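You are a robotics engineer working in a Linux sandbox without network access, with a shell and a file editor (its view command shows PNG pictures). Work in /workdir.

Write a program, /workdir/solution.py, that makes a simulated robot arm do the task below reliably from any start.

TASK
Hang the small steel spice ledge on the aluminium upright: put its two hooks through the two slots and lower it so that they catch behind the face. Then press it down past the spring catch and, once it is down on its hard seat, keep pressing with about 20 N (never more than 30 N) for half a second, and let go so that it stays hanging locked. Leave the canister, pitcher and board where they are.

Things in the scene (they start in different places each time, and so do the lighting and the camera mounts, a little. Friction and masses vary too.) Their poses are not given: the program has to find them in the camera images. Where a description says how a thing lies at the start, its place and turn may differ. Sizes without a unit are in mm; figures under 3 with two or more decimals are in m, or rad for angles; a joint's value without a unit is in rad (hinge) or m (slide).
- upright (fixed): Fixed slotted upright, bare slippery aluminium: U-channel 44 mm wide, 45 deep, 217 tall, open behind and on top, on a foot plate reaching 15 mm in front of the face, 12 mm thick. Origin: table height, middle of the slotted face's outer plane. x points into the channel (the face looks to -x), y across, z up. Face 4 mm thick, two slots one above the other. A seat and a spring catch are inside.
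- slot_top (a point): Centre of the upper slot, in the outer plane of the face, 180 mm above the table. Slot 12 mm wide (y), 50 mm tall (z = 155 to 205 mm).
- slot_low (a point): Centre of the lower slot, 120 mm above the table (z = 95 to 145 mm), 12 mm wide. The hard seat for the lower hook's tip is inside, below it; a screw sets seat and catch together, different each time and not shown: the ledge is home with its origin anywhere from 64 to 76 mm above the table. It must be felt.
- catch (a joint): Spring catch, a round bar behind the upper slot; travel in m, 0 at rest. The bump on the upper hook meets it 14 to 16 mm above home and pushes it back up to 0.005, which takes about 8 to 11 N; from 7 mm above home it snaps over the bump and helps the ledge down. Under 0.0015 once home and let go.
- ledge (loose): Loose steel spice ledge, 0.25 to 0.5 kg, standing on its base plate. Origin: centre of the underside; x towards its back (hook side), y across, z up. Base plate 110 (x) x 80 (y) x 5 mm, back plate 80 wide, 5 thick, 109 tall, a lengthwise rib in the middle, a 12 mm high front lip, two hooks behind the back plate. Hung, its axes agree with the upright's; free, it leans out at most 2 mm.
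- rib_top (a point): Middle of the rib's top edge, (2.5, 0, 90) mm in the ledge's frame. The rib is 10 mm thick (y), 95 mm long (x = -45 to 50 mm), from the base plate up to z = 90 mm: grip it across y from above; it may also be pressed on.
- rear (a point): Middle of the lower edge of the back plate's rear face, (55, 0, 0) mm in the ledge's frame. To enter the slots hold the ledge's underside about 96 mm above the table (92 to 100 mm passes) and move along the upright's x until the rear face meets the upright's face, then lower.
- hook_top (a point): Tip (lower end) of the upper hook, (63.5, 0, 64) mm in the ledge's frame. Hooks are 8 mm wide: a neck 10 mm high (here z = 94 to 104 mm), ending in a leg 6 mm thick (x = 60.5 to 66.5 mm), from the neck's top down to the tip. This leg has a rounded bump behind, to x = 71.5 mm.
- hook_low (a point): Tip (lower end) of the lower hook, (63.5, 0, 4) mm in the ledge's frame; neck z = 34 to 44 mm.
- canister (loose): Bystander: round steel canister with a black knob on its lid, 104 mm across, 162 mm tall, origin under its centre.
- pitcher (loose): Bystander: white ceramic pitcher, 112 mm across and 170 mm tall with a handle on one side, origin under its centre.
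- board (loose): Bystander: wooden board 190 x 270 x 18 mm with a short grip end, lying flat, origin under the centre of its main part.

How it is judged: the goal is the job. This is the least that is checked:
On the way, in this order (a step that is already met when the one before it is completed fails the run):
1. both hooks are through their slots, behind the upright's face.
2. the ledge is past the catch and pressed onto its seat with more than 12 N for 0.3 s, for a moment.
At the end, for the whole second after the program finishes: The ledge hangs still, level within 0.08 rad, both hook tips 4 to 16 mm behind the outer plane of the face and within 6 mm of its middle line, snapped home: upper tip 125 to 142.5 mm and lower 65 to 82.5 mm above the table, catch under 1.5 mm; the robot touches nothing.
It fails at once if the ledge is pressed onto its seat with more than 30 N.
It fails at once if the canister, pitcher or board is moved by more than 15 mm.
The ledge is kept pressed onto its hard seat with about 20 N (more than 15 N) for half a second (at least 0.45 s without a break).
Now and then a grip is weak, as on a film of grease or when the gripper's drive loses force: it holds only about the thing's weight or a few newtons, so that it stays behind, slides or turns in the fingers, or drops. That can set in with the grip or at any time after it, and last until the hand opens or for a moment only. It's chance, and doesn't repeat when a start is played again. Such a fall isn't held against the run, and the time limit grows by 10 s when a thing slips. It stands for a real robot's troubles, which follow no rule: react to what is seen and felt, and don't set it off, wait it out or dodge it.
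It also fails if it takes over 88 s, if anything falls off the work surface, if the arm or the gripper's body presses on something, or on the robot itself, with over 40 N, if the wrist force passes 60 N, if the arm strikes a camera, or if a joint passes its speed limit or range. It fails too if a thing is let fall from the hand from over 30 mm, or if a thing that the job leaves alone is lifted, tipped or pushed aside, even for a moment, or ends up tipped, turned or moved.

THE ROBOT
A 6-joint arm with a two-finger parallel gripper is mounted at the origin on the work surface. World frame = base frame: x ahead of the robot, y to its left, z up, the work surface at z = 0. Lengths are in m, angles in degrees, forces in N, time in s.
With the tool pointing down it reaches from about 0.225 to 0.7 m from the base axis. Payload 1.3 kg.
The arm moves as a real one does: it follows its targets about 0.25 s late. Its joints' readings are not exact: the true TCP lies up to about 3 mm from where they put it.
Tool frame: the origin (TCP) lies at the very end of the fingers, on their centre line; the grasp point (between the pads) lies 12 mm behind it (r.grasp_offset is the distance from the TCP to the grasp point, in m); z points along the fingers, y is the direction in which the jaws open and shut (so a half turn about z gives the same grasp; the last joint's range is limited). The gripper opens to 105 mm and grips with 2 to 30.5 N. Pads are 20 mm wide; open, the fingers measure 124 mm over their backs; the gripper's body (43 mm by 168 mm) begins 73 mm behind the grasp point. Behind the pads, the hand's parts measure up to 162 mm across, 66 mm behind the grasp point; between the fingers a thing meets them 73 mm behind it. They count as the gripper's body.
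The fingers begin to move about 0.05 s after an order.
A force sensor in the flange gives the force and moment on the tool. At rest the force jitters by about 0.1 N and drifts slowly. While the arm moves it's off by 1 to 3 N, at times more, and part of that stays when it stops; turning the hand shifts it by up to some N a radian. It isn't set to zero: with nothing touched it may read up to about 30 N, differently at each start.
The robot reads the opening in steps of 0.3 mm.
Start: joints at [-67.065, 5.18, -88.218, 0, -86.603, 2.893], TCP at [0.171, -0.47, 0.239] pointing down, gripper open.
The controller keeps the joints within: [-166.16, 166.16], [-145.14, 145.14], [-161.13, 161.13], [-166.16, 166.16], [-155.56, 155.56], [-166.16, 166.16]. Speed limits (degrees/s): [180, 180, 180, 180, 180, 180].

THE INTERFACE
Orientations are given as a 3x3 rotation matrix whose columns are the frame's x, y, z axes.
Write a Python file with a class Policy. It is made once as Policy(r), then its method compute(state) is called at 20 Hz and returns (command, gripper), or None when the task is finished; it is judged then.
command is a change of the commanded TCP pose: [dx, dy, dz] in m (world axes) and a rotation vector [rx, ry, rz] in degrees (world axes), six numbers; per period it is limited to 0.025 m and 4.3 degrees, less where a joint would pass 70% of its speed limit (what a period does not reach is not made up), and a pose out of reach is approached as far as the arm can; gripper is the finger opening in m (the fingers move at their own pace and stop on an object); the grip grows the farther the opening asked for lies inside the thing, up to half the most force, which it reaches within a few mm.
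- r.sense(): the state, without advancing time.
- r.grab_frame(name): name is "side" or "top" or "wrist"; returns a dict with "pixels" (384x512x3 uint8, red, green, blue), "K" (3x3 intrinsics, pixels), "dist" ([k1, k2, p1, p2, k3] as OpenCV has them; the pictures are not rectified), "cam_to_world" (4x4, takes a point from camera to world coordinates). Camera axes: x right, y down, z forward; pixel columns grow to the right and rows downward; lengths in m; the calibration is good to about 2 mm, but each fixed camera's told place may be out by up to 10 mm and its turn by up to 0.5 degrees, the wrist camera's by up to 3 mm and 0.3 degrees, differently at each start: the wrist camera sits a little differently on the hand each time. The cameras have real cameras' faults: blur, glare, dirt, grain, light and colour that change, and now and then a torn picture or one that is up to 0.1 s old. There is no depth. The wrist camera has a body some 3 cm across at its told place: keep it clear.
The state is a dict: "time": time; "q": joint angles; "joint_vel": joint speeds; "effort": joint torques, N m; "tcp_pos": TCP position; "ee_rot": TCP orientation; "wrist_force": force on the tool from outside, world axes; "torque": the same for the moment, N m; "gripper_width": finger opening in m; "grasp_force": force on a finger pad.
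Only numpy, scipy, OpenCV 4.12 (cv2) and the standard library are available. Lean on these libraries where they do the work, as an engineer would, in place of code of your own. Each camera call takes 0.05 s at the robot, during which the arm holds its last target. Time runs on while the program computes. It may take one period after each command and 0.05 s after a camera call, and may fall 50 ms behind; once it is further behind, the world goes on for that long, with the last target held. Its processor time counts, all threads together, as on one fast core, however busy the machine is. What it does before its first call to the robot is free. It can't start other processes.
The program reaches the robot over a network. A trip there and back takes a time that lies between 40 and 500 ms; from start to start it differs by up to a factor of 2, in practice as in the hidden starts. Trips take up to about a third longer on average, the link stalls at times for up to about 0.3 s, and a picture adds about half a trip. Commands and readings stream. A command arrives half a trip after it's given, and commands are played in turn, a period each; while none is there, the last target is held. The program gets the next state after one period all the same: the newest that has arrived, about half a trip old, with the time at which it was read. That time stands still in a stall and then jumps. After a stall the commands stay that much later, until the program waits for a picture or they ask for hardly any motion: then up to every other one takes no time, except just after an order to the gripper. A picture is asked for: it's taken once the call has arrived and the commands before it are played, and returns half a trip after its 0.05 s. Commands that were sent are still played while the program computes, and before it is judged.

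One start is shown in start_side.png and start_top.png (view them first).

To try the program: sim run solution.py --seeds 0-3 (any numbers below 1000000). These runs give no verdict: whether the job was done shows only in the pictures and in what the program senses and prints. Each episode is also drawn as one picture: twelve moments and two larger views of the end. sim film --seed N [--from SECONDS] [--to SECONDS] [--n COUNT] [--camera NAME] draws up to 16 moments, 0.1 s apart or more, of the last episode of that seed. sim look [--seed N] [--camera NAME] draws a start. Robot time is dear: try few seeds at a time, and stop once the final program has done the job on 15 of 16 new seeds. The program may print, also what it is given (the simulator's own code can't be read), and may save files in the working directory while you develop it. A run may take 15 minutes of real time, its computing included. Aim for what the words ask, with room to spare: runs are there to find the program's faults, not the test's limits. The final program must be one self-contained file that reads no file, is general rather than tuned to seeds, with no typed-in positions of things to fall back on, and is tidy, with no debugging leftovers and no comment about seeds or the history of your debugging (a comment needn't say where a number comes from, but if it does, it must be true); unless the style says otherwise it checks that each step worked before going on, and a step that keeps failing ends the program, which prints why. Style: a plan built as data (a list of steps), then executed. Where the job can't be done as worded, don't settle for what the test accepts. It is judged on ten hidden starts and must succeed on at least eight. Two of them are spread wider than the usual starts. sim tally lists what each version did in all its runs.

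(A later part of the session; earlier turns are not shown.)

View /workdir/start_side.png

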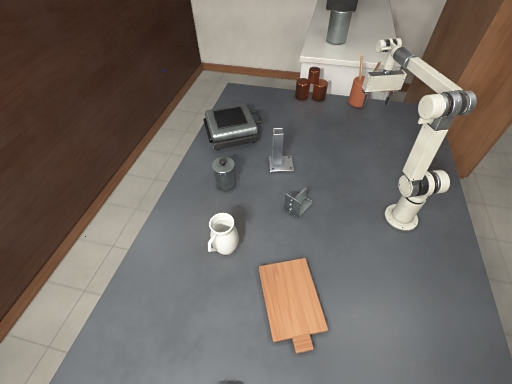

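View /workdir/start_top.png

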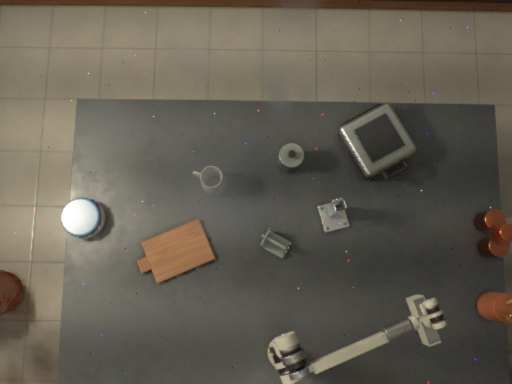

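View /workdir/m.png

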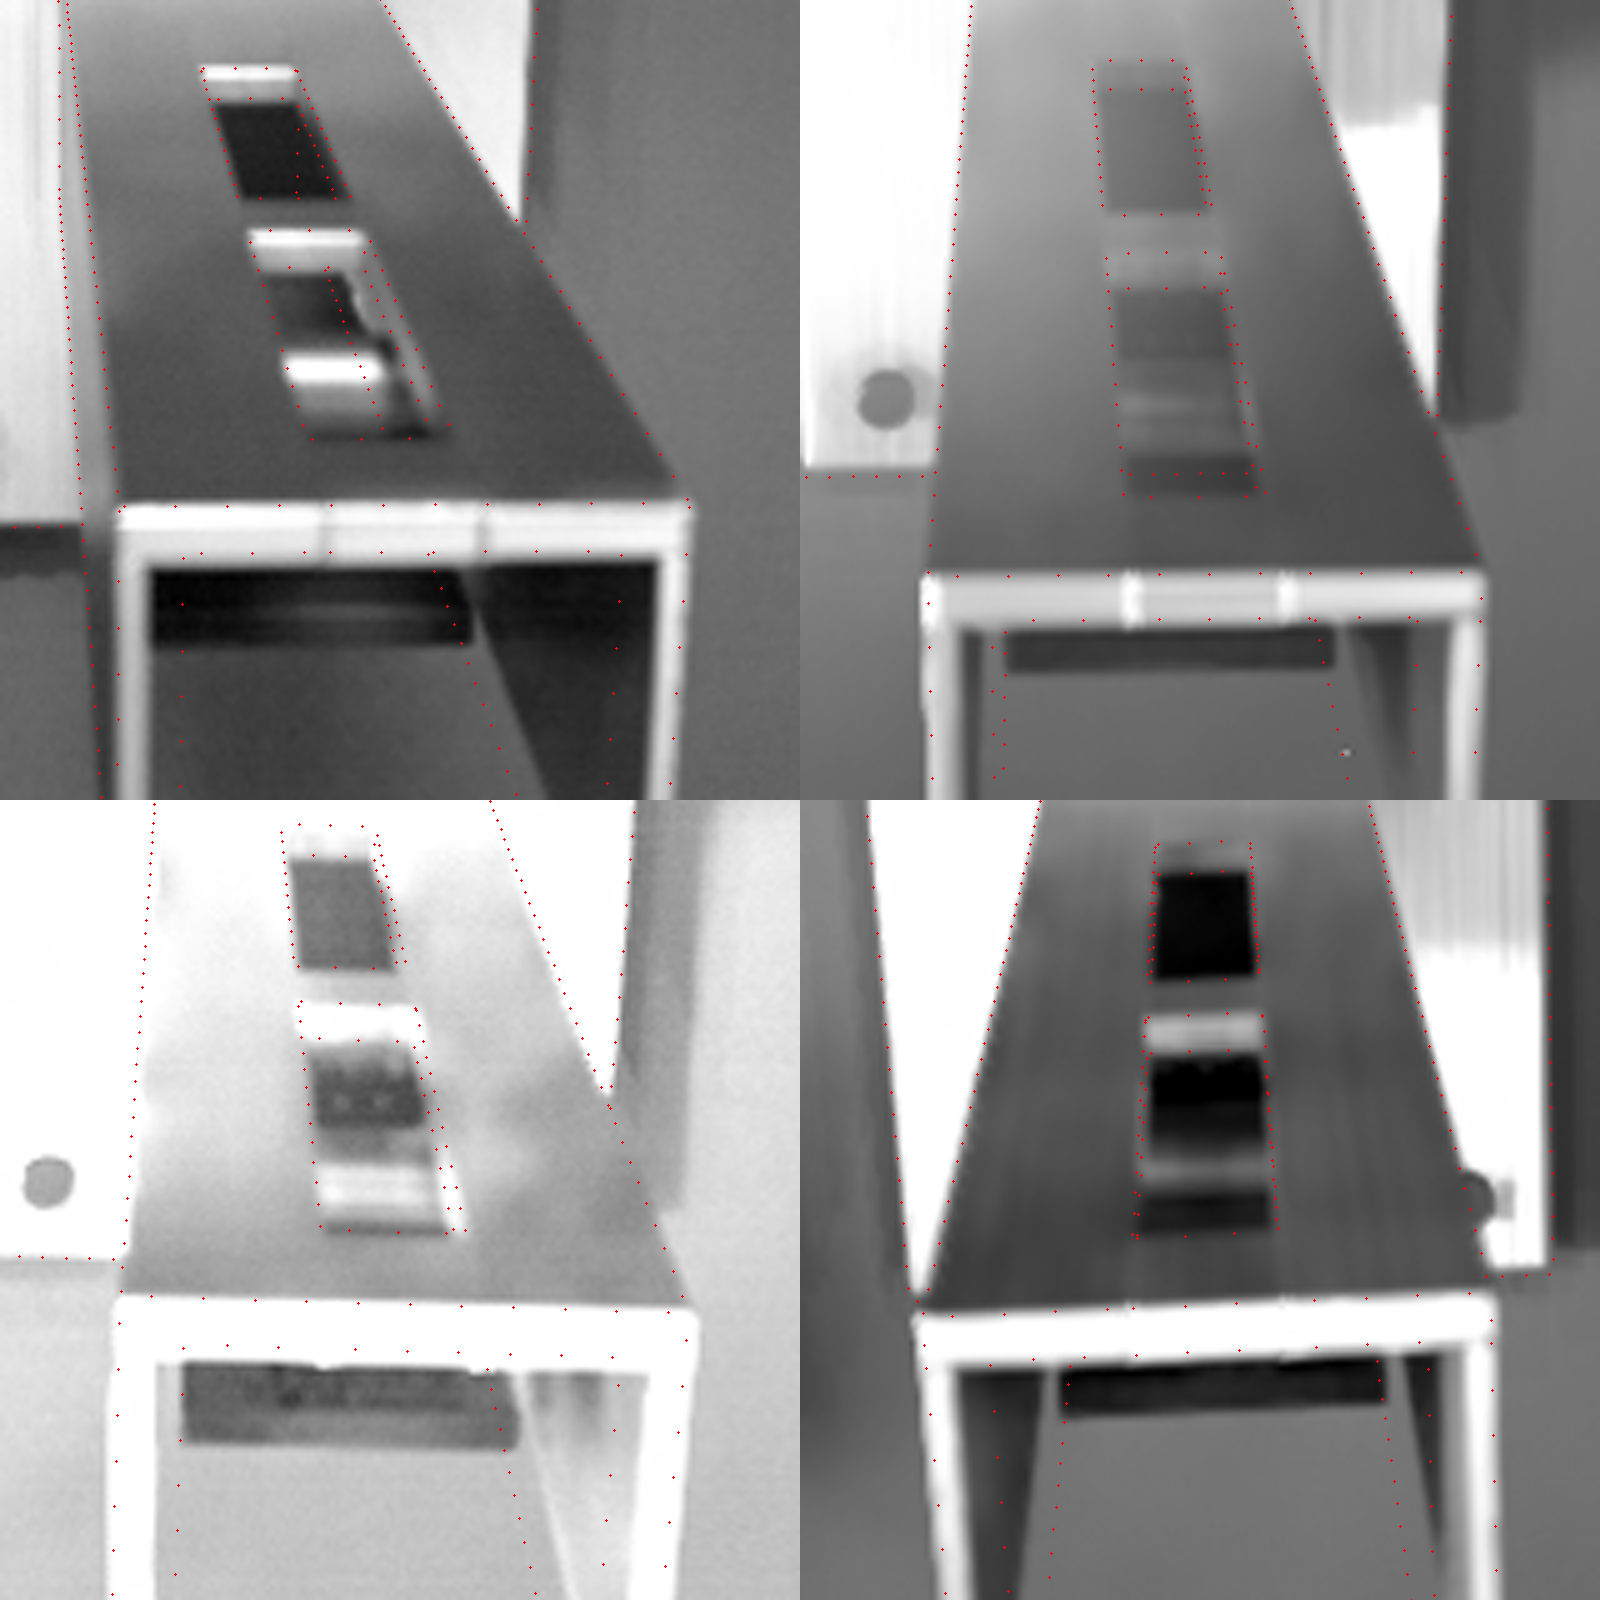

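```bash
cd /workdir; cat > dev/ed.py <<'E'
s=open('solution.py').read()
def rep(a,b):
    global s
    assert s.count(a)==1,a
    s=s.replace(a,b)
def between(a,b,new):
    global s
    i=s.index(a);j=s.index(b,i);s=s[:i]+new+s[j:]
def save(): open('solution.py','w').write(s)
E
PYTHONPATH=dev python3 - <<'E'
from ed import *
rep("(4, 45, -22, -17, 12, 217), (4, 45, 17, 22, 12, 217)","(4, 45, -22, -20, 12, 217), (4, 45, 20, 22, 12, 217)")
between("    def score(self","    def search",'''    def score(self, shape, T):
        """Agreement that is high only if edges match both down and across the picture."""
        _, uv, normal, weight = self.edges(shape, T)
        steep = np.abs(normal.real) > np.abs(normal.imag)
        a, b = (max(self.match(uv[part], normal[part], weight[part], 1.0)[0], 1e-3)
                for part in (steep, ~steep))
        return 2 * a * b / (a + b)

''')
between("    def field(self","    def edges",'''    def field(self, blur):
        """Gradient (complex), its noise level, and edge direction (doubled angle, saturating)."""
        if blur not in self._fields:
            g = gradient_of(self.grey, blur).view(np.complex64)[..., 0]
            size = np.abs(g)
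            noise = max(float(np.median(size[::4, ::4])), 2.0)
            self._fields[blur] = g, noise, g * g / (size ** 2 + (4 * noise) ** 2)
        return self._fields[blur]

    @functools.cached_property
    def gradients(self):
        """Of the grey levels, and of linear light, in which blur does not shift an edge."""
        return np.dstack([gradient_of(self.grey, 1.0), gradient_of(self.grey ** 2, 1.0)])

''')
rep("class View:",'''def gradient_of(image, blur):
    smooth = cv2.GaussianBlur(image, None, blur)
    return np.dstack([cv2.Sobel(smooth, -1, 1, 0), cv2.Sobel(smooth, -1, 0, 1)])


class View:''')
rep("        gradient, noise, _ = self.field(1.0)\n","        noise = self.field(1.0)[1]\n")
between("            g = cv2.remap(gradient","            peak[:, [0",'''            sampled = cv2.remap(self.gradients, lines.astype(np.float32), None, cv2.INTER_CUBIC)
            g, linear = np.moveaxis(sampled.view(np.complex64), 2, 0) * np.conj(normal)[:, None]
            edge, linear = np.abs(g.real), np.abs(linear.real)
            peak = (linear == ndimage.maximum_filter1d(linear, 5, axis=1)) & (edge > 2 * np.abs(g.imag))
''')
rep("            trust = merit[rows, best] * weight * 60 / weight.sum()\n","""            trust = merit[rows, best] * weight * 100 / weight.sum()
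            # Edges are slightly rounded, which blurs their place more the nearer they are.
            slack = np.hypot(0.7, 0.5 * MM * self.K[0, 0] / apply(self.to_camera @ T, points)[:, 2])
""")
rep("return ((at - target) * n).sum(1)","return ((at - target) * n).sum(1) / slack")
rep('''    return best_of([view.refine(shape, T, (20, 20, 3, tilt, tilt, 10)) for _, T in fits])''',
'''    return best_of([view.refine(shape, T, (20, 20, 3, tilt, tilt, 10)) for _, T in fits])''')
rep("reaches=(8, 6, 4, 3, 2)","reaches=(8, 7, 6, 5, 4, 3, 2)")
rep("(14, 9, 6, 4, 3)","(14, 10, 7, 5, 4)")
rep('''            score, T = fit(view, self.arm.tool @ self.held)''','''            score, T = fit(view, self.arm.tool @ (self.gripped if fit is fit_old_grip else self.held))''')
save()
E
cat > dev/re.py <<'E'
E
rm dev/re.py; cat > dev/refit.py <<'E'
import sys;sys.path.insert(0,'.')
from solution import *
import pickle
np.set_printoptions(precision=2,suppress=True,linewidth=170,floatmode='fixed')
def show(T): return '%s %s'%(T[:3,3]*1000,Rotation.from_matrix(T[:3,:3]).as_euler('ZYX',degrees=True))
for n in sys.argv[1:]:
  L=pickle.load(open(n,'rb'));print(n)
  for k,name,up,s,T,st,held in L['fits']:
    v=View([L['frames'][k][1]]);tool=np.eye(4);tool[:3,:3]=st['ee_rot'];tool[:3,3]=st['tcp_pos']
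    v.occluders=[(FINGER,tool@pose(y=d*(st['gripper_width']/2+.005))) for d in(-1,1)]
    if up:
        s,T=fit_standing(v,UPRIGHT,UPRIGHT_COARSE,turned(UPRIGHT,apply(T,UPRIGHT.centre)+np.random.uniform(-.025,.025,3),yaw_of(T)+np.random.uniform(-4,4)+np.arange(-9,10,3)),75);print(' U %.2f'%s,show(T))
    elif name=='fit_standing': continue
    else:
        if name=='fit_new_grip' or (name=='fit_in_hand' and st['time']<14): s,T=fit_new_grip(v,tool@held);g=np.linalg.inv(tool)@T
        else: s,T=fit_old_grip(v,tool@g)
        rel=DOWN@np.linalg.inv(tool)@T
        print(' H %.2f'%s,show(rel),'tip',apply(rel,HOOK_TIPS[0])*1e3,'wrong',np.array([fit_close(v,T@pose(*d),[[0]]*4,2.5,(5,.3,5,.1,3,.1))[0] for d in((.03,0,0),(-.01,0,0),(0,0,.025))]))
E
python3 dev/refit.py data/r*.pkl
```

```text
Traceback (most recent call last):
  File "/workdir/dev/refit.py", line 2, in <module>
    from solution import *
  File "/workdir/solution.py", line 143, in <module>
    class View:
  File "/workdir/solution.py", line 177, in View
NameError: name 'functools' is not defined. Did you forget to import 'functools'?
```

```bash
cd /workdir; sed -i 's/^import itertools/import functools\nimport itertools/' solution.py; python3 dev/refit.py data/r*.pkl
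```

```text
data/r281897.pkl
 U 0.84 [537.28 -88.41  -1.05] [-164.65   -0.01   -0.04]
 U 0.84 [537.32 -88.34  -1.03] [-164.69    0.01   -0.06]
 U 0.84 [537.35 -88.38  -0.98] [-164.69    0.01   -0.05]
 H 0.85 [ 10.29   1.57 -13.30] [-179.99    0.01   -0.32] tip [-53.22   1.19  50.69] wrong [0.00 0.56 0.42]
 H 0.83 [ 10.41   1.62 -13.34] [-180.00    0.16   -0.40] tip [-53.27   1.17  50.48] wrong [0.00 0.43 0.82]
 H 0.81 [ 10.45   1.75 -13.14] [-179.97    0.16   -0.42] tip [-53.23   1.25  50.68] wrong [0.00 0.45 0.57]
 H 0.82 [ 10.56   1.71 -13.20] [-180.00    0.28   -0.40] tip [-53.25   1.26  50.48] wrong [0.00 0.29 0.81]
 H 0.83 [ 10.53   1.66 -13.33] [179.97   0.10  -0.41] tip [-53.08   1.24  50.56] wrong [0.00 0.29 0.82]
 H 0.82 [ 10.35   1.32 -13.38] [179.81  -0.37  -0.41] tip [-52.73   1.07  51.03] wrong [0.00 0.32 0.10]
data/r296670.pkl
 U 0.79 [ 630.95 -174.95   -2.09] [165.79  -0.12   0.12]
 U 0.80 [ 630.95 -174.95   -2.18] [165.76  -0.11   0.10]
 H 0.82 [ 13.42  -1.03 -14.56] [179.92   0.46   0.32] tip [-50.60  -0.60  48.92] wrong [0.00 0.52 0.57]
 H 0.83 [ 13.55  -1.06 -14.42] [179.93   0.71   0.36] tip [-50.74  -0.57  48.79] wrong [0.00 0.38 0.58]
 H 0.77 [ 13.02  -0.53 -16.54] [179.90   0.47   0.15] tip [-51.00  -0.24  46.94] wrong [0.00 0.24 0.54]
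 H 0.70 [ 13.14  -0.49 -16.81] [179.92   0.62   0.15] tip [-51.05  -0.23  46.50] wrong [0.00 0.20 0.50]
 H 0.70 [ 13.10  -0.24 -16.19] [179.90   0.44   0.14] tip [-50.89   0.02  47.32] wrong [0.00 0.21 0.51]
 H 0.75 [ 12.80  -0.43 -16.84] [179.93  -0.60   0.15] tip [-50.03  -0.18  47.82] wrong [0.00 0.20 0.41]
data/r305239.pkl
 U 0.62 [ 581.36 -257.61    0.00] [163.20  -0.11  -0.35]
 U 0.62 [ 581.41 -257.61    0.10] [163.17  -0.11  -0.37]
 H 0.86 [ 14.84  -1.22 -12.60] [179.98   0.30  -0.31] tip [-48.99  -1.54  51.07] wrong [0.00 0.54 0.43]
 H 0.85 [ 15.22  -1.11 -14.37] [179.97   0.72  -0.38] tip [-49.08  -1.51  48.83] wrong [0.00 0.45 0.62]
 H 0.71 [ 14.72  -0.63 -13.29] [-179.99    0.52   -0.38] tip [-49.35  -1.07  50.14] wrong [0.00 0.40 0.43]
 H 0.72 [ 14.67  -0.47 -12.94] [180.00   0.37  -0.40] tip [-49.24  -0.92  50.64] wrong [0.00 0.20 0.30]
 H 0.61 [ 13.95  -0.61 -13.83] [-179.95   -1.65   -0.40] tip [-47.68  -1.11  51.97] wrong [0.00 0.07 0.41]
data/r310286.pkl
 U 0.86 [ 642.61 -206.15   -0.73] [-177.22    0.00   -0.02]
 U 0.87 [ 642.69 -206.24   -0.45] [-177.22   -0.01   -0.00]
 H 0.88 [ 15.14  -0.61 -13.15] [179.84   0.32  -0.45] tip [-48.73  -0.93  50.49] wrong [0.00 0.52 0.40]
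 H 0.86 [ 15.28  -0.52 -13.17] [179.84   0.57  -0.51] tip [-48.85  -0.91  50.20] wrong [0.00 0.46 0.62]
 H 0.71 [ 14.60  -0.12 -11.88] [179.91   0.19  -0.31] tip [-49.11  -0.36  51.91] wrong [0.00 0.40 0.41]
 H 0.69 [ 14.28   0.11 -11.84] [179.89   0.02  -0.40] tip [-49.24  -0.21  52.14] wrong [0.00 0.27 0.41]
 H 0.69 [ 14.20   0.09 -11.21] [179.92  -0.20  -0.34] tip [-49.08  -0.20  53.01] wrong [0.00 0.22 0.41]
 H 0.73 [ 15.20  -0.03 -12.32] [179.92  -0.25  -0.36] tip [-48.03  -0.34  51.95] wrong [0.00 0.14 0.32]
```

```bash
cd /workdir; PYTHONPATH=dev python3 - <<'E'
from ed import *
import ed
rep("GOOD_FIT = 0.36","GOOD_FIT = 0.45")
rep("if best[0] < 0.55:","if best[0] < 0.66:")
between("    def see_held","            if score > GOOD_FIT:\n                self.held",'''    def see_held(self, new=False):
        """Update the ledge's pose in the hand from a picture; whether it was seen."""
        fit, expected = (fit_new_grip, self.held) if new else (fit_old_grip, self.gripped)
        for _ in range(2):
            view = self.arm.look()
            score, T = fit(view, self.arm.tool @ expected)
''')
ed.s=ed.s.replace("see_held(fit_old_grip)","see_held()").replace("see_held(fit_new_grip)","see_held(new=True)")
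rep('''    def grip(self):
''','''    def grip(self):
        self.gripped = self.held
''')
between("        for _ in range(round(5 / PERIOD)):\n            if (-arm","        if not (self.see_held() and self.hooks_through()):\n            raise StepFailed(\"the hooks did",'''        touching = 0
        for _ in range(round(5 / PERIOD)):
            touching += PERIOD * (-arm.force() @ inward > FACE_FORCE / 2)
            if touching > arm.delay or (arm.target - flush)[:3] @ inward > 5 * MM:
                break
            yield arm.towards_force(inward, FACE_FORCE)
''')
between("    def bear_down","    def press(",'''    def bear_down(self, force, until):
        for _ in range(round(30 / PERIOD)):
            if until():
                return
            if self.arm.hand[2] < HOME_Z[0] - 2 * MM:
                break
            yield self.arm.towards_force(np.array([0, 0, -1.0]), force)
        raise StepFailed("no seat was felt")

    def ease_off(self):
        yield from self.arm.move(0.2 * self.arm.target + 0.8 * self.arm.hand, speed=0.03)

''')
rep("return np.r_[direction, 0] * np.clip(0.25 * missing, -0.5 * MM, 0.5 * MM)","return self.step(np.r_[direction, 0] * np.clip(0.25 * missing, -0.5 * MM, 0.5 * MM))")
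rep("The next small move to press","The next command to press")
save()
E
cat > dev/probe.py <<'E'

def _probe(job):
    a=job.arm
    for d in (1,-1):
        for k in range(400):
            if (d>0 and a.hand[2]>z0+.0025) if k else False: break
            if d<0 and a.force()[2]>8: break
            if k==0 and d>0: z0=a.hand[2]
            yield a.step(np.array([0,0,d*.0001,0]))
PLAN.insert(-2,_wrapstep(Step('probe',_probe,'probe',1)))
E
cat solution.py dev/wrap.py dev/probe.py > dev/probed.py; sim run dev/probed.py --seeds 15 | tee o.txt; python3 dev/tr.py $(grep -o 'data/r.*pkl' o.txt) insert 6
```

```text
seed 15: ran (74.6 s, 2.7 s of it while the program computed)
  peaks (forces smoothed over 0.04 s; joint_speed as a share of its limit): {'wrist_N': 28.87, 'joint_speed': 0.45}
  printed:
    0.0 survey F [-0.93 -1.14  2.1 ] d 0.00 w 105.1 g 0.0 
          fit_standing 0.85 [ 519.69 -189.54    0.64] [164.28  -0.12   0.08] cpu 0.17
          fit_standing 0.85 [ 519.64 -189.55    0.74] [164.21  -0.14   0.09] cpu 0.16
    4.4 measure upright F [-4.93 -1.28  2.61] d 0.55 w 105.1 g 0.0 
          fit_standing 0.82 [423.59 203.74  -0.44] [28.57  0.37 -0.29] cpu 0.22
    7.6 measure ledge F [-4.13 -7.15  2.76] d 0.56 w 105.1 g 0.0 
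    data/r294477.pkl
    13.7 reach down F [ 0.05  0.28 -0.47] d 0.56 w 40.1 g 0.0 [ 199.66 -352.53   -0.49] [-135.64   -0.03   -0.  ]
          fit_new_grip 0.66 [-11.74   2.14 -10.25] [0.08 0.43 0.01] cpu 0.16
    14.5 grip F [ 0.01 -0.08 -0.41] d 0.55 w 10.0 g 15.2 [ 199.51 -355.56    0.08] [-135.56    0.41   -0.01]
          fit_old_grip 0.65 [-11.52   2.17 -10.3 ] [0.08 0.36 0.02] cpu 0.38
    16.4 lift F [ 0.34  0.14 -5.24] d 0.56 w 10.0 g 15.2 [ 199.5  -355.71   27.96] [-135.58    0.35    0.01]
    18.6 carry F [-1.29  0.62 -5.94] d 0.56 w 10.0 g 15.2 [ 131.66 -236.73   29.59] [-111.13    0.16   -0.15]
          fit_old_grip 0.69 [-11.62   2.3   -9.95] [0.1  0.42 0.06] cpu 0.03
    21.5 set down F [0.57 0.18 4.34] d 0.55 w 32.5 g 0.0 [ 115.62 -228.16   -0.69] [-102.32    0.      0.  ]
          fit_standing 0.86 [475.18  61.64  -0.89] [61.84  0.59  0.06] cpu 0.25
    26.2 measure ledge F [-1.43 -7.94  4.56] d 0.56 w 105.1 g 0.0 [ 107.98 -217.63  228.03] [136.35   0.04   0.05]
    32.0 reach down F [0.1  0.6  0.24] d 0.56 w 40.1 g 0.0 [ 111.39 -229.41   -0.66] [-102.44    0.      0.02]
          fit_new_grip 0.67 [ 17.55   2.4  -11.18] [179.89  -0.13  -0.44] cpu 0.17
    32.8 grip F [-0.5   0.75  0.73] d 0.56 w 10.0 g 15.2 [ 109.83 -225.51   -1.1 ] [-102.56   -0.15   -0.42]
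          fit_old_grip 0.69 [ 17.57   2.43 -11.21] [179.86  -0.2   -0.49] cpu 0.03
    34.9 lift F [ 0.11  0.27 -4.83] d 0.56 w 10.0 g 15.2 [ 109.85 -225.29   26.94] [-102.56   -0.18   -0.47]
    38.1 carry F [-6.29 -2.29 -4.56] d 0.56 w 10.0 g 15.2 [-116.34  -31.88   26.96] [-0.2  -0.15 -0.48]
          fit_old_grip 0.86 [ 18.33   2.54 -11.5 ] [179.95   0.72  -0.4 ] cpu 0.03
    39.2 check grip F [-7.05 -1.64 -4.71] d 0.56 w 10.0 g 15.2 [-92.31  -2.37  26.64] [-0.08  0.73 -0.37]
          fit_old_grip 0.87 [ 18.15   2.56 -11.15] [179.95   0.39  -0.38] cpu 0.03
    42.7 line up F [-7.1  -1.48 -4.61] d 0.56 w 10.0 g 15.2 [-76.63  -0.35  96.59] [ 0.    0.4  -0.37]
          fit_old_grip 0.87 [ 18.24   2.59 -11.3 ] [179.96   0.59  -0.39] cpu 0.02
    46.9 insert F [ 5.66 -1.65 -1.1 ] d 0.56 w 10.0 g 15.2 [-56.4   -0.47  97.19] [ 0.03  0.79 -0.39]
          fit_old_grip 0.85 [ 17.66   2.67 -11.23] [179.93  -1.1   -0.38] cpu 0.03
    55.0 press F [ 1.54  0.36 14.59] d 0.56 w 10.0 g 15.2 [-56.12  -0.7   68.42] [-0.02 -0.88 -0.41]
    69.7 probe F [ 2.01 -0.64  8.54] d 0.56 w 10.0 g 15.2 [-55.16  -0.78  68.67] [-0.04 -1.21 -0.43]
    72.9 let go F [-0.34  0.3   4.21] d 0.56 w 105.1 g 0.0 [-55.77  -0.49 227.97] [-0.04 -1.11 -0.38]
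          fit_standing 0.78 [ 574.4  -203.76   68.3 ] [164.5    0.07  -0.18] cpu 0.05
    73.1 inspect F [-0.44  0.19  3.89] d 0.56 w 105.1 g 0.0 [-55.83  -0.5  228.06] [-0.04 -1.1  -0.38]
    The ledge hangs locked on the upright.
seed 15 drawn, picture: /workdir/pics/film_7_15.png
1 run
insert
42.67 [-58.27   2.15 107.58] [-58.47   2.22 107.73] [0.00 0.00 0.00] My 0.00 tilt -0.01 15.2
42.97 [-57.12   2.15 107.58] [-58.33   2.19 107.64] [-0.15  0.23  0.41] My -0.00 tilt -0.01 15.2
43.27 [-54.47   2.15 107.58] [-57.65   2.15 107.64] [0.07 0.37 0.31] My 0.01 tilt -0.01 15.2
43.57 [-51.79   2.15 107.58] [-55.41   2.08 107.66] [-0.00  0.98 -0.04] My 0.01 tilt -0.01 15.2
43.88 [-49.10   2.15 107.58] [-52.70   2.24 107.68] [-0.56  0.17 -0.52] My -0.04 tilt -0.01 15.2
44.17 [-46.41   2.15 107.58] [-50.01   2.17 107.68] [-0.68 -0.16 -0.12] My -0.01 tilt -0.01 15.2
44.47 [-43.73   2.15 107.58] [-47.41   2.15 107.66] [-0.07  0.07 -0.12] My -0.03 tilt -0.01 15.2
44.77 [-41.04   2.15 107.58] [-44.64   2.15 107.66] [-0.52  0.40  0.02] My -0.00 tilt -0.01 15.2
45.05 [-38.40   2.15 107.58] [-42.18   2.17 107.67] [-0.89  1.21 -0.69] My -0.02 tilt -0.01 15.2
45.35 [-37.29   2.15 107.58] [-39.53   2.16 107.69] [-0.22  0.81 -0.59] My -0.02 tilt -0.01 15.2
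45.67 [-37.71   2.15 107.58] [-38.12   2.15 108.00] [-1.92  0.58 -0.19] My 0.21 tilt -0.09 15.2
45.98 [-36.69   2.15 107.58] [-38.11   2.15 108.08] [-1.81  0.70  0.00] My 0.23 tilt -0.10 15.2
46.27 [-37.30   2.15 107.58] [-38.10   2.14 108.18] [-5.56  0.25 -0.67] My 0.83 tilt -0.17 15.2
46.58 [-37.21   2.15 107.58] [-38.11   2.15 108.43] [-5.85  0.05 -1.18] My 0.88 tilt -0.21 15.2
press
47.05 [-37.11   2.15 105.08] [-38.13   2.15 108.43] [-5.99  0.01 -0.88] My 0.87 tilt -0.21 15.2
47.37 [-37.11   2.15 103.21] [-38.12   2.16 107.92] [-4.83  0.53 -0.21] My 0.68 tilt -0.24 15.2
47.67 [-37.11   2.15 101.59] [-38.15   2.16 106.65] [-5.05  0.23  0.25] My 0.67 tilt -0.32 15.2
47.98 [-37.11   2.15  99.42] [-38.13   2.15 105.74] [-5.52 -0.07  0.41] My 0.61 tilt -0.37 15.2
48.27 [-37.11   2.15  97.98] [-38.14   2.12 103.04] [-5.75  0.41  0.38] My 0.74 tilt -0.33 15.2
48.57 [-37.11   2.15  95.73] [-38.13   2.15 101.52] [-5.00  0.67  0.39] My 0.71 tilt -0.33 15.2
48.87 [-37.11   2.15  94.20] [-38.12   2.13  99.45] [-4.98  0.73  0.42] My 0.73 tilt -0.32 15.2
49.17 [-37.11   2.15  92.20] [-38.12   2.17  97.72] [-5.76  0.22  0.17] My 0.70 tilt -0.32 15.2
49.48 [-37.11   2.15  90.57] [-38.11   2.13  96.18] [-4.07  0.74  2.93] My 0.45 tilt -0.31 15.2
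49.77 [-37.11   2.15  89.40] [-38.51   2.15  93.49] [-5.10  0.93  4.64] My 0.67 tilt -0.29 15.2
50.08 [-37.11   2.15  88.74] [-38.54   2.20  92.95] [-2.25  0.87 10.98] My 0.19 tilt -0.28 15.3
50.38 [-37.11   2.15  88.36] [-38.54   2.19  91.99] [-2.50  1.46 10.43] My 0.26 tilt -0.28 15.3
50.67 [-37.11   2.15  87.20] [-38.55   2.20  91.39] [-2.89  1.16  9.71] My 0.37 tilt -0.28 15.3
50.97 [-37.11   2.15  86.21] [-38.49   2.17  88.41] [-7.07  1.07  5.96] My 1.13 tilt -0.24 15.3
51.27 [-37.11   2.15  84.26] [-38.44   2.16  86.22] [-9.57  1.00  3.15] My 1.53 tilt -0.21 15.3
51.55 [-37.11   2.15  82.34] [-38.39   2.07  83.36] [-11.13   0.65  -1.36] My 2.04 tilt -0.19 15.3
51.88 [-37.11   2.15  79.57] [-38.36   1.95  79.79] [-13.34   0.49  -2.65] My 2.49 tilt -0.16 15.3
52.17 [-37.11   2.15  78.68] [-38.38   1.97  79.70] [-8.31  0.26  3.64] My 1.60 tilt -0.18 15.3
52.48 [-37.11   2.15  77.69] [-38.40   1.97  79.68] [-5.00 -0.47  7.68] My 1.03 tilt -0.20 15.3
52.77 [-37.11   2.15  77.00] [-38.41   1.99  79.64] [-4.17 -0.42 10.89] My 0.80 tilt -0.21 15.2
53.05 [-37.11   2.15  76.93] [-38.41   1.96  79.60] [-2.50 -0.60 13.17] My 0.49 tilt -0.22 15.3
53.38 [-37.11   2.15  76.37] [-38.41   1.98  79.58] [-1.83 -0.89 13.92] My 0.42 tilt -0.22 15.2
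53.67 [-37.11   2.15  76.42] [-38.43   1.99  79.59] [-0.90 -0.70 14.91] My 0.23 tilt -0.22 15.2
53.98 [-37.11   2.15  76.23] [-38.42   1.99  79.57] [-0.66 -0.82 15.30] My 0.18 tilt -0.23 15.3
54.26 [-37.15   2.14  76.22] [-38.44   1.98  79.57] [-0.24 -0.77 15.42] My 0.15 tilt -0.23 15.3
54.58 [-38.04   2.03  78.55] [-38.42   1.98  79.57] [-0.14 -0.69 15.78] My 0.09 tilt -0.23 15.2
probe
55.08 [-38.16   2.02  79.18] [-38.41   1.96  79.58] [-3.75 -0.47 12.77] My 0.77 tilt -0.22 15.2
55.38 [-38.16   2.02  79.78] [-38.41   1.99  79.61] [-4.99 -0.57 11.05] My 0.93 tilt -0.21 15.2
55.67 [-38.16   2.02  80.38] [-38.40   1.96  79.61] [-5.89 -0.23  9.68] My 1.14 tilt -0.20 15.3
55.98 [-38.16   2.02  80.98] [-38.39   1.95  79.62] [-7.26 -0.09  7.92] My 1.36 tilt -0.20 15.3
56.27 [-38.16   2.02  81.58] [-38.38   1.97  79.65] [-8.60 -0.22  6.35] My 1.57 tilt -0.19 15.2
56.57 [-38.16   2.02  82.18] [-38.38   1.96  79.67] [-9.56  0.08  4.95] My 1.78 tilt -0.19 15.3
56.88 [-38.16   2.02  82.78] [-38.36   1.97  79.69] [-10.92   0.06   3.15] My 2.01 tilt -0.18 15.3
57.17 [-38.16   2.02  83.38] [-38.37   1.96  79.71] [-11.48   0.23   2.15] My 2.18 tilt -0.16 15.3
57.46 [-38.16   2.02  83.98] [-38.36   1.96  79.71] [-12.46  -0.02   0.67] My 2.34 tilt -0.15 15.3
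57.77 [-38.16   2.02  84.58] [-38.35   1.98  79.75] [-13.88   0.20  -0.86] My 2.59 tilt -0.14 15.3
58.08 [-38.16   2.02  85.18] [-38.35   1.97  79.77] [-14.92   0.61  -2.39] My 2.79 tilt -0.13 15.3
58.38 [-38.16   2.02  85.78] [-38.33   1.96  79.80] [-16.03   0.38  -4.02] My 2.98 tilt -0.12 15.3
58.67 [-38.16   2.02  86.38] [-38.31   1.95  79.82] [-17.34   0.73  -5.69] My 3.14 tilt -0.11 15.3
58.98 [-38.16   2.02  86.98] [-38.31   1.94  79.86] [-18.40   0.91  -7.22] My 3.35 tilt -0.10 15.3
59.27 [-38.16   2.02  87.58] [-38.27   1.94  79.90] [-19.65   0.66  -8.86] My 3.56 tilt -0.09 15.3
59.58 [-38.16   2.02  88.18] [-38.12   1.95  80.05] [-19.95   0.67  -8.89] My 3.54 tilt -0.04 15.3
59.88 [-38.16   2.02  88.78] [-37.98   1.92  80.22] [-19.47   0.58  -9.39] My 3.57 tilt -0.00 15.3
60.17 [-38.16   2.02  89.38] [-37.85   1.93  80.37] [-19.61   0.58  -9.53] My 3.58 tilt 0.04 15.3
60.48 [-38.16   2.02  89.98] [-37.70   1.92  80.54] [-20.05   0.81 -10.17] My 3.61 tilt 0.08 15.3
60.77 [-38.16   2.02  90.58] [-37.59   1.91  80.71] [-20.11   0.69 -10.54] My 3.64 tilt 0.11 15.3
61.08 [-38.16   2.02  91.18] [-37.45   1.91  80.87] [-20.62   0.83 -10.38] My 3.66 tilt 0.15 15.3
61.38 [-38.16   2.02  91.78] [-37.39   1.91  81.00] [-20.97   0.63 -11.60] My 3.75 tilt 0.17 15.3
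61.67 [-38.16   2.02  92.38] [-37.34   1.90  81.03] [-22.34   0.62 -13.01] My 3.91 tilt 0.19 15.3
61.98 [-38.16   2.02  92.98] [-37.35   1.85  81.24] [-22.62   0.60 -13.33] My 3.99 tilt 0.21 15.3
62.27 [-38.16   2.02  93.58] [-37.32   1.88  81.75] [-21.79   0.38 -11.81] My 3.87 tilt 0.24 15.3
62.56 [-38.16   2.02  93.58] [-37.33   1.86  82.29] [-21.52   0.41 -10.47] My 3.72 tilt 0.27 15.3
62.88 [-38.16   2.02  92.98] [-37.39   1.88  82.71] [-20.84   0.51  -9.85] My 3.56 tilt 0.29 15.3
63.17 [-38.16   2.02  92.38] [-37.40   1.84  82.74] [-21.01   0.58  -9.68] My 3.53 tilt 0.29 15.3
63.47 [-38.16   2.02  91.78] [-37.37   1.85  82.69] [-20.82   0.60  -9.84] My 3.56 tilt 0.29 15.3
63.77 [-38.16   2.02  91.18] [-37.38   1.88  82.70] [-21.01   0.30  -9.58] My 3.55 tilt 0.29 15.3
64.06 [-38.16   2.02  90.58] [-37.41   1.84  82.70] [-19.88   0.65  -8.79] My 3.29 tilt 0.28 15.3
64.38 [-38.16   2.02  89.98] [-37.42   1.88  82.68] [-18.60   0.38  -7.99] My 3.03 tilt 0.28 15.3
64.67 [-38.16   2.02  89.38] [-37.46   1.88  82.66] [-17.40   0.28  -7.49] My 2.79 tilt 0.27 15.3
64.97 [-38.16   2.02  88.78] [-37.49   1.86  82.62] [-16.21   0.30  -7.17] My 2.55 tilt 0.26 15.3
65.27 [-38.16   2.02  88.18] [-37.47   1.90  82.37] [-15.64   0.94  -7.21] My 2.51 tilt 0.25 15.2
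65.57 [-38.16   2.02  87.58] [-37.45   1.89  82.13] [-14.66   0.40  -6.37] My 2.42 tilt 0.23 15.3
65.87 [-38.16   2.02  86.98] [-37.48   1.90  82.01] [-14.02   0.55  -5.32] My 2.28 tilt 0.21 15.2
66.17 [-38.16   2.02  86.38] [-37.49   1.90  81.92] [-13.33   0.41  -4.27] My 2.09 tilt 0.20 15.2
66.47 [-38.16   2.02  85.78] [-37.49   1.87  81.51] [-13.08   0.77  -5.08] My 2.15 tilt 0.18 15.2
66.78 [-38.16   2.02  85.18] [-37.47   1.89  81.08] [-13.66   1.20  -5.68] My 2.17 tilt 0.16 15.2
67.08 [-38.16   2.02  84.58] [-37.42   1.90  80.19] [-13.65   0.30  -5.60] My 2.23 tilt 0.18 15.2
67.37 [-38.16   2.02  83.98] [-37.45   1.89  80.12] [-12.80   0.51  -4.31] My 2.03 tilt 0.16 15.2
67.67 [-38.16   2.02  83.38] [-37.47   1.88  80.10] [-11.39   0.56  -2.96] My 1.80 tilt 0.15 15.2
67.97 [-38.16   2.02  82.78] [-37.48   1.89  80.07] [-10.24   0.25  -0.68] My 1.57 tilt 0.15 15.2
68.26 [-38.16   2.02  82.18] [-37.49   1.90  80.02] [-9.29  0.06  0.73] My 1.38 tilt 0.14 15.2
68.58 [-38.16   2.02  81.58] [-37.52   1.89  80.03] [-7.83  0.37  2.62] My 1.12 tilt 0.13 15.2
68.85 [-38.16   2.02  80.98] [-37.51   1.92  80.01] [-6.81  0.21  3.86] My 0.94 tilt 0.12 15.2
69.17 [-38.16   2.02  80.38] [-37.51   1.90  79.96] [-5.34 -0.21  6.05] My 0.70 tilt 0.12 15.2
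69.47 [-38.16   2.02  79.78] [-37.52   1.92  79.95] [-3.78  0.18  7.27] My 0.42 tilt 0.11 15.2
let go
69.77 [-38.16   2.02  79.48] [-37.55   1.93  79.94] [-1.00 -0.25  9.44] My -0.10 tilt 0.10 15.3
70.08 [-38.16   2.02  79.98] [-36.05   2.05  77.19] [-0.57  0.64  3.98] My -0.01 tilt 0.32 0.0
70.38 [-38.16   2.02 100.57] [-36.18   2.10  77.22] [-0.23  0.41  4.30] My -0.02 tilt 0.29 0.0
70.67 [-38.16   2.02 136.48] [-36.97   2.11  87.94] [0.91 1.64 3.34] My -0.01 tilt 0.36 0.0
70.97 [-38.16   2.02 172.40] [-38.44   2.16 122.03] [-0.02  1.33  3.88] My -0.01 tilt 0.01 0.0
71.26 [-38.16   2.02 193.14] [-38.49   2.20 156.96] [-0.29 -1.21  4.01] My -0.02 tilt -0.02 0.0
71.58 [-38.16   2.02 196.20] [-38.57   2.21 186.92] [0.77 0.52 4.26] My -0.00 tilt -0.07 0.0
71.88 [-38.16   2.02 230.73] [-37.92   2.21 193.79] [-0.14  0.91  3.37] My -0.01 tilt 0.06 0.0
72.17 [-38.16   2.02 239.31] [-38.36   2.21 216.79] [-0.28 -0.19  3.99] My -0.01 tilt -0.01 0.0
72.47 [-38.16   2.02 239.31] [-38.42   2.20 236.99] [ 0.29 -0.21  3.98] My -0.00 tilt -0.06 0.0
72.76 [-38.16   2.02 239.31] [-38.07   2.18 238.94] [0.06 0.26 4.06] My -0.02 tilt 0.02 0.0
inspect
```

```bash
cd /workdir; cat > dev/inject.py <<'E'

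_Q=Policy
class Policy(_Q):
    n=0; over=False
    def compute(s,st):
        at=[k for n,k in LOG['marks'] if n==PHASE]
        on=bool(at) and not s.over and at[0]+AFTER*20<=len(LOG['ticks'])<at[0]+(AFTER+DUR)*20
        if at and not s.over:
            if on and s.n==12: print('INJECT real grip',st['grasp_force'])
            if s.arm.opening==SHUT: st=dict(st,grasp_force=15.); s.arm.robot.sense=lambda r=s.arm.robot.r: dict(r.sense(),grasp_force=15.)
        c=super().compute(st)
        if c is not None and on:
            s.n+=1
            if c[1]>0: s.over=True
            else: c=(c[0],OPEN)
        return c
E
cat > dev/inj.sh <<'E'
cd /workdir; f=dev/inj_$1.py; (cat solution.py dev/wrap.py; echo "PHASE,AFTER,DUR,OPEN='$2',$3,$4,$5"; cat dev/inject.py) > $f; sim run $f --seeds $1
E
bash dev/inj.sh 24 carry 1.0 99 0.0098;  bash dev/inj.sh 16 press 0.5 99 0.0098; bash dev/inj.sh 28 insert 0.2 99 0.0098
```

```text
seed 24: ran (42.91 s, 1.62 s of it while the program computed)
  peaks (forces smoothed over 0.04 s; joint_speed as a share of its limit): {'wrist_N': 14.6, 'joint_speed': 0.32}
  printed:
    0.0 survey F [-0.6  -1.36  2.52] d 0.00 w 105.1 g 0.0 
          fit_standing 0.65 [ 582.5  -137.41   -2.27] [-179.9     0.09   -0.36] cpu 0.18
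          fit_standing 0.64 [ 582.2  -137.54   -2.87] [179.84  -0.    -0.31] cpu 0.19
    4.8 measure upright F [-0.21 -4.79  2.6 ] d 0.56 w 105.1 g 0.0 
          fit_standing 0.65 [539.12 236.34  -0.88] [-133.98   -0.1    -0.2 ] cpu 0.23
    7.9 measure ledge F [ 2.73 -5.14  2.4 ] d 0.55 w 105.1 g 0.0 
    data/r304995.pkl
    12.9 reach down F [ 0.79 -0.35 -0.29] d 0.55 w 40.1 g 0.0 [  43.29 -374.97    2.75] [46.06  0.02 -0.01]
          fit_new_grip 0.88 [ 12.89   2.09 -14.37] [-179.95    0.46   -0.16] cpu 0.18
    13.7 grip F [ 1.31 -0.61  0.1 ] d 0.56 w 10.0 g 15.2 [  45.37 -375.45   -0.77] [46.1   0.5  -0.15]
          fit_old_grip 0.83 [ 13.06   2.2  -16.33] [-179.95    0.87   -0.2 ] cpu 0.03
    15.8 lift F [ 0.79 -0.07 -4.87] d 0.57 w 10.0 g 15.2 [  45.58 -375.56   25.16] [46.11  0.85 -0.22]
    INJECT real grip 7.1319931000471115
    19.6 carry F [ 2.38  1.6  -4.06] d 0.57 w 10.0 g 15.0 [-100.37  -10.58   23.15] [ 0.25  0.72 -0.24]
          fit_old_grip 0.78 [ 12.79   2.46 -15.81] [-179.93    0.8    -0.2 ] cpu 0.03
    20.4 check grip F [ 2.38  0.34 -4.64] d 0.57 w 10.0 g 15.0 [-86.77  -2.8   25.74] [ 0.1   0.81 -0.21]
          fit_old_grip 0.77 [ 12.84   2.59 -15.91] [-179.92    0.84   -0.24] cpu 0.03
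    24.2 line up F [ 2.71  0.72 -4.75] d 0.57 w 10.0 g 15.0 [-77.11  -0.23  97.09] [ 0.    0.86 -0.23]
          fit_old_grip 0.76 [ 12.67   2.65 -15.84] [-179.86    0.32   -0.22] cpu 0.04
    29.3 insert F [ 5.51  0.37 -0.73] d 0.57 w 10.0 g 15.0 [-54.81  -0.31  97.66] [ 0.09  0.46 -0.19]
          fit_old_grip 0.74 [ 13.47   2.5  -16.33] [-179.87   -0.53   -0.18] cpu 0.03
    38.0 press F [-2.14  2.17 15.94] d 0.58 w 10.0 g 15.0 [-54.82  -0.19  69.81] [ 0.04 -0.54 -0.21]
    41.3 let go F [ 0.08 -0.64  3.38] d 0.58 w 105.1 g 0.0 [-54.78  -0.2  226.82] [ 0.05 -0.48 -0.16]
          fit_standing 0.60 [ 637.57 -137.59   67.96] [-179.87   -1.14   -0.34] cpu 0.05
    41.5 inspect F [ 0.18 -0.6   3.61] d 0.58 w 105.1 g 15.0 [-54.8   -0.18 226.99] [ 0.04 -0.47 -0.16]
    The ledge hangs locked on the upright.
seed 24 drawn, picture: /workdir/pics/film_8_24.png
1 run
seed 16: ran (43.51 s, 2.62 s of it while the program computed)
  peaks (forces smoothed over 0.04 s; joint_speed as a share of its limit): {'wrist_N': 14.27, 'joint_speed': 0.42}
  printed:
    0.0 survey F [ 3.29 -0.58  3.37] d 0.00 w 105.1 g 0.0 
          fit_standing 0.80 [657.37 -98.85  -1.3 ] [174.5    0.08   0.12] cpu 0.17
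          fit_standing 0.81 [657.39 -98.87  -1.31] [174.5    0.08   0.13] cpu 0.16
    4.9 measure upright F [6.88 1.54 3.31] d 0.53 w 105.1 g 0.0 
          fit_standing 0.84 [556.03 100.01  -0.62] [-49.21  -0.07  -0.12] cpu 0.25
    7.7 measure ledge F [5.12 8.37 2.86] d 0.52 w 105.1 g 0.0 
    data/r291424.pkl
    13.2 reach down F [ 0.21  0.09 -0.18] d 0.52 w 40.1 g 0.0 [ 119.84 -188.21    1.64] [136.36  -0.     0.03]
          fit_new_grip 0.66 [ 15.    -0.03 -11.67] [179.84   0.34  -0.18] cpu 0.17
    14.1 grip F [-0.09  0.    0.47] d 0.53 w 10.0 g 15.2 [ 120.49 -188.95    0.75] [136.19   0.34  -0.13]
          fit_old_grip 0.63 [ 15.08  -0.   -11.47] [179.82   0.45  -0.22] cpu 0.42
    15.9 lift F [-0.44 -0.09 -4.43] d 0.53 w 10.0 g 15.2 [ 120.77 -188.86   28.84] [136.18   0.46  -0.21]
    20.9 carry F [ 3.1   8.77 -4.55] d 0.53 w 10.0 g 15.2 [-94.1  -15.89 189.26] [ 0.07  0.34 -0.21]
          fit_old_grip 0.63 [ 15.3    0.17 -12.71] [179.88   0.67  -0.17] cpu 0.43
    21.8 check grip F [ 2.39  9.19 -4.12] d 0.53 w 10.0 g 15.2 [-89.14  -0.55 189.66] [-0.05  0.67 -0.16]
          fit_old_grip 0.66 [ 15.     0.08 -12.03] [179.91  -0.1   -0.11] cpu 0.03
    26.5 line up F [ 2.71  9.57 -4.66] d 0.53 w 10.0 g 15.2 [-75.72  -0.07  95.09] [-0.01 -0.1  -0.12]
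          fit_old_grip 0.69 [ 14.98   0.1  -12.08] [179.92  -0.09  -0.1 ] cpu 0.02
    30.0 insert F [ 5.04 -0.34  0.48] d 0.53 w 10.0 g 15.2 [-56.04  -0.31  96.74] [ 0.    0.11 -0.11]
    INJECT real grip 7.349550202488899
          fit_old_grip 0.75 [ 16.03   0.06 -12.82] [179.94  -0.31  -0.12] cpu 0.03
    38.8 press F [-0.83  0.27 15.41] d 0.53 w 10.0 g 15.0 [-56.31   0.17  69.96] [ 0.01 -0.24 -0.09]
    41.9 let go F [-0.87 -0.21  3.31] d 0.53 w 105.1 g 0.0 [-56.04   0.1  228.29] [-0.01 -0.32 -0.13]
          fit_standing 0.74 [ 713.23 -104.28   69.  ] [174.99  -0.46   0.32] cpu 0.05
    42.1 inspect F [-0.82 -0.34  3.4 ] d 0.53 w 105.1 g 15.0 [-56.06   0.09 228.41] [-0.01 -0.31 -0.13]
    The ledge hangs locked on the upright.
seed 16 drawn, picture: /workdir/pics/film_9_16.png
1 run
seed 28: ran (60.98 s, 10.42 s of it while the program computed)
  peaks (forces smoothed over 0.04 s; joint_speed as a share of its limit): {'wrist_N': 4.71, 'joint_speed': 0.45}
  printed:
    0.0 survey F [-5.01  2.7   8.16] d 0.00 w 105.1 g 0.0 
          fit_standing 0.77 [ 697.4  -144.04   -2.1 ] [163.63  -0.     0.29] cpu 0.17
          fit_standing 0.77 [ 697.48 -144.09   -2.11] [163.61   0.02   0.28] cpu 0.16
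    5.1 measure upright F [-5.05  4.38  9.01] d 0.52 w 105.1 g 0.0 
          fit_standing 0.74 [477.51  98.82  -2.31] [161.88  -0.06   0.14] cpu 0.21
    8.1 measure ledge F [-4.79  4.09  8.72] d 0.52 w 105.1 g 0.0 
    data/r314474.pkl
    13.0 reach down F [ 0.19 -0.4   0.3 ] d 0.52 w 40.1 g 0.0 [ 279.69 -170.56    2.38] [-1.71  0.02 -0.01]
          fit_new_grip 0.56 [ 13.05   1.18 -13.39] [179.92   0.01  -0.05] cpu 0.17
    13.8 grip F [ 0.12 -0.62  1.75] d 0.52 w 10.0 g 15.3 [ 280.7  -171.88   -0.28] [-1.81  0.02 -0.08]
          fit_old_grip 0.63 [ 13.27   1.24 -13.19] [179.93   0.6   -0.06] cpu 0.42
    15.7 lift F [ 0.38  0.47 -4.09] d 0.52 w 10.0 g 15.2 [ 280.55 -171.78   27.89] [-1.79  0.6  -0.07]
    20.1 carry F [ 0.96  1.3  -4.  ] d 0.52 w 10.0 g 15.2 [-80.43 -19.53  26.55] [ 0.33  0.58 -0.06]
          fit_old_grip 0.63 [ 13.49   1.28 -13.37] [179.92   0.67  -0.07] cpu 0.46
    21.0 check grip F [ 0.39  0.12 -4.59] d 0.52 w 10.0 g 15.2 [-78.    -0.4   27.77] [-1.8   0.68 -0.07]
          fit_old_grip 0.52 [ 13.5    1.33 -12.92] [179.91   0.62  -0.07] cpu 0.42
    25.9 line up F [-0.05 -0.39 -4.64] d 0.52 w 10.0 g 15.2 [-75.82  -0.86  96.42] [ 0.01  0.61 -0.08]
    'line up' failed: the hand does not come to the slots; going on with 'set down'.
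          fit_old_grip 0.54 [ 13.03   1.22 -14.85] [179.92   0.59  -0.06] cpu 0.44
          fit_new_grip 0.47 [ 13.31   1.27 -14.41] [-179.99   -0.39    0.03] cpu 0.18
    31.0 set down F [ 0.05  0.05 -0.09] d 0.52 w 40.1 g 0.0 [-75.89  -2.01   0.62] [ 0.26 -0.1   0.02]
          fit_new_grip 0.53 [14.99  1.16 -9.72] [179.72  -0.34  -0.03] cpu 0.18
    31.8 grip F [ 0.96  0.11 -1.72] d 0.53 w 10.0 g 15.2 [-76.66  -3.66   1.86] [-0.03 -0.46 -0.04]
          fit_old_grip 0.59 [14.31  1.21 -9.07] [179.73  -2.47  -0.04] cpu 0.46
          fit_old_grip 0.60 [14.13  1.22 -8.78] [179.73  -3.24  -0.04] cpu 0.49
    34.4 lift F [ 0.17 -0.27 -4.9 ] d 0.53 w 10.0 g 15.2 [-76.38  -3.64  32.26] [-0.03 -3.24 -0.03]
    'lift' failed: the ledge has slipped in the fingers; going on with 'set down'.
          fit_old_grip 0.60 [14.14  1.35 -8.84] [179.73  -3.1   -0.05] cpu 0.47
          fit_new_grip 0.47 [ 14.59   1.28 -13.71] [179.76  -0.38   0.08] cpu 0.18
    39.1 set down F [-0.09  0.05 -0.04] d 0.52 w 40.1 g 0.0 [-77.05  -4.26   1.99] [0.05 0.   0.01]
          fit_new_grip 0.54 [ 14.33   1.11 -11.25] [179.72  -0.45  -0.02] cpu 0.18
    40.0 grip F [-0.13 -0.52 -0.26] d 0.52 w 10.0 g 15.2 [-77.36  -5.96   1.85] [-0.22 -0.45 -0.04]
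          fit_old_grip 0.59 [ 13.62   1.18 -10.49] [179.72  -3.17  -0.02] cpu 0.44
          fit_old_grip 0.60 [ 13.89   1.16 -10.74] [179.71  -2.44  -0.02] cpu 0.42
    42.5 lift F [ 0.26 -0.9  -4.63] d 0.52 w 10.0 g 15.2 [-76.93  -5.9   30.34] [-0.21 -2.43 -0.02]
    'lift' failed: the ledge has slipped in the fingers; going on with 'set down'.
          fit_old_grip 0.60 [ 13.64   1.2  -10.49] [179.71  -3.13  -0.03] cpu 0.44
          fit_new_grip 0.46 [ 14.     1.08 -14.86] [179.77  -0.41   0.08] cpu 0.18
    47.3 set down F [ 0.07 -0.12  0.04] d 0.52 w 40.1 g 0.0 [-77.26  -6.38   2.19] [-0.11  0.02  0.01]
          fit_new_grip 0.55 [ 14.36   1.11 -11.35] [179.73  -0.44  -0.02] cpu 0.19
    48.2 grip F [ 0.52 -0.1   0.38] d 0.52 w 10.0 g 15.2 [-77.65  -8.11   1.84] [-0.37 -0.4  -0.04]
          fit_old_grip 0.60 [ 13.63   1.22 -10.58] [179.72  -3.25  -0.04] cpu 0.45
          fit_old_grip 0.60 [ 13.7    1.17 -10.54] [179.72  -3.23  -0.03] cpu 0.45
    50.9 lift F [ 0.51 -0.02 -4.82] d 0.52 w 10.0 g 15.2 [-76.83  -8.04  30.52] [-0.36 -3.23 -0.03]
    'lift' failed: the ledge has slipped in the fingers; going on with 'set down'.
          fit_old_grip 0.60 [ 13.68   1.17 -10.52] [179.73  -3.23  -0.03] cpu 0.44
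          fit_new_grip 0.48 [ 13.94   1.28 -15.13] [179.76  -0.4    0.01] cpu 0.17
    55.7 set down F [-0.19 -0.04  0.19] d 0.52 w 40.1 g 0.0 [-77.24  -8.63   2.12] [-0.28  0.    0.  ]
          fit_new_grip 0.55 [ 14.43   1.14 -11.33] [179.73  -0.48  -0.01] cpu 0.17
    56.4 grip F [-0.48 -0.76  0.06] d 0.52 w 10.0 g 15.2 [-77.74 -10.28   1.83] [-0.54 -0.46 -0.02]
          fit_old_grip 0.58 [ 13.62   1.17 -10.53] [179.73  -3.33  -0.02] cpu 0.43
          fit_old_grip 0.60 [ 13.67   1.18 -10.5 ] [179.73  -3.29  -0.02] cpu 0.43
    59.1 lift F [-0.03 -0.49 -4.58] d 0.52 w 10.0 g 15.2 [-76.9  -10.23  30.56] [-0.53 -3.28 -0.02]
    Giving up at 'lift': the ledge has slipped in the fingers.
seed 28 drawn, picture: /workdir/pics/film_10_28.png
1 run
```

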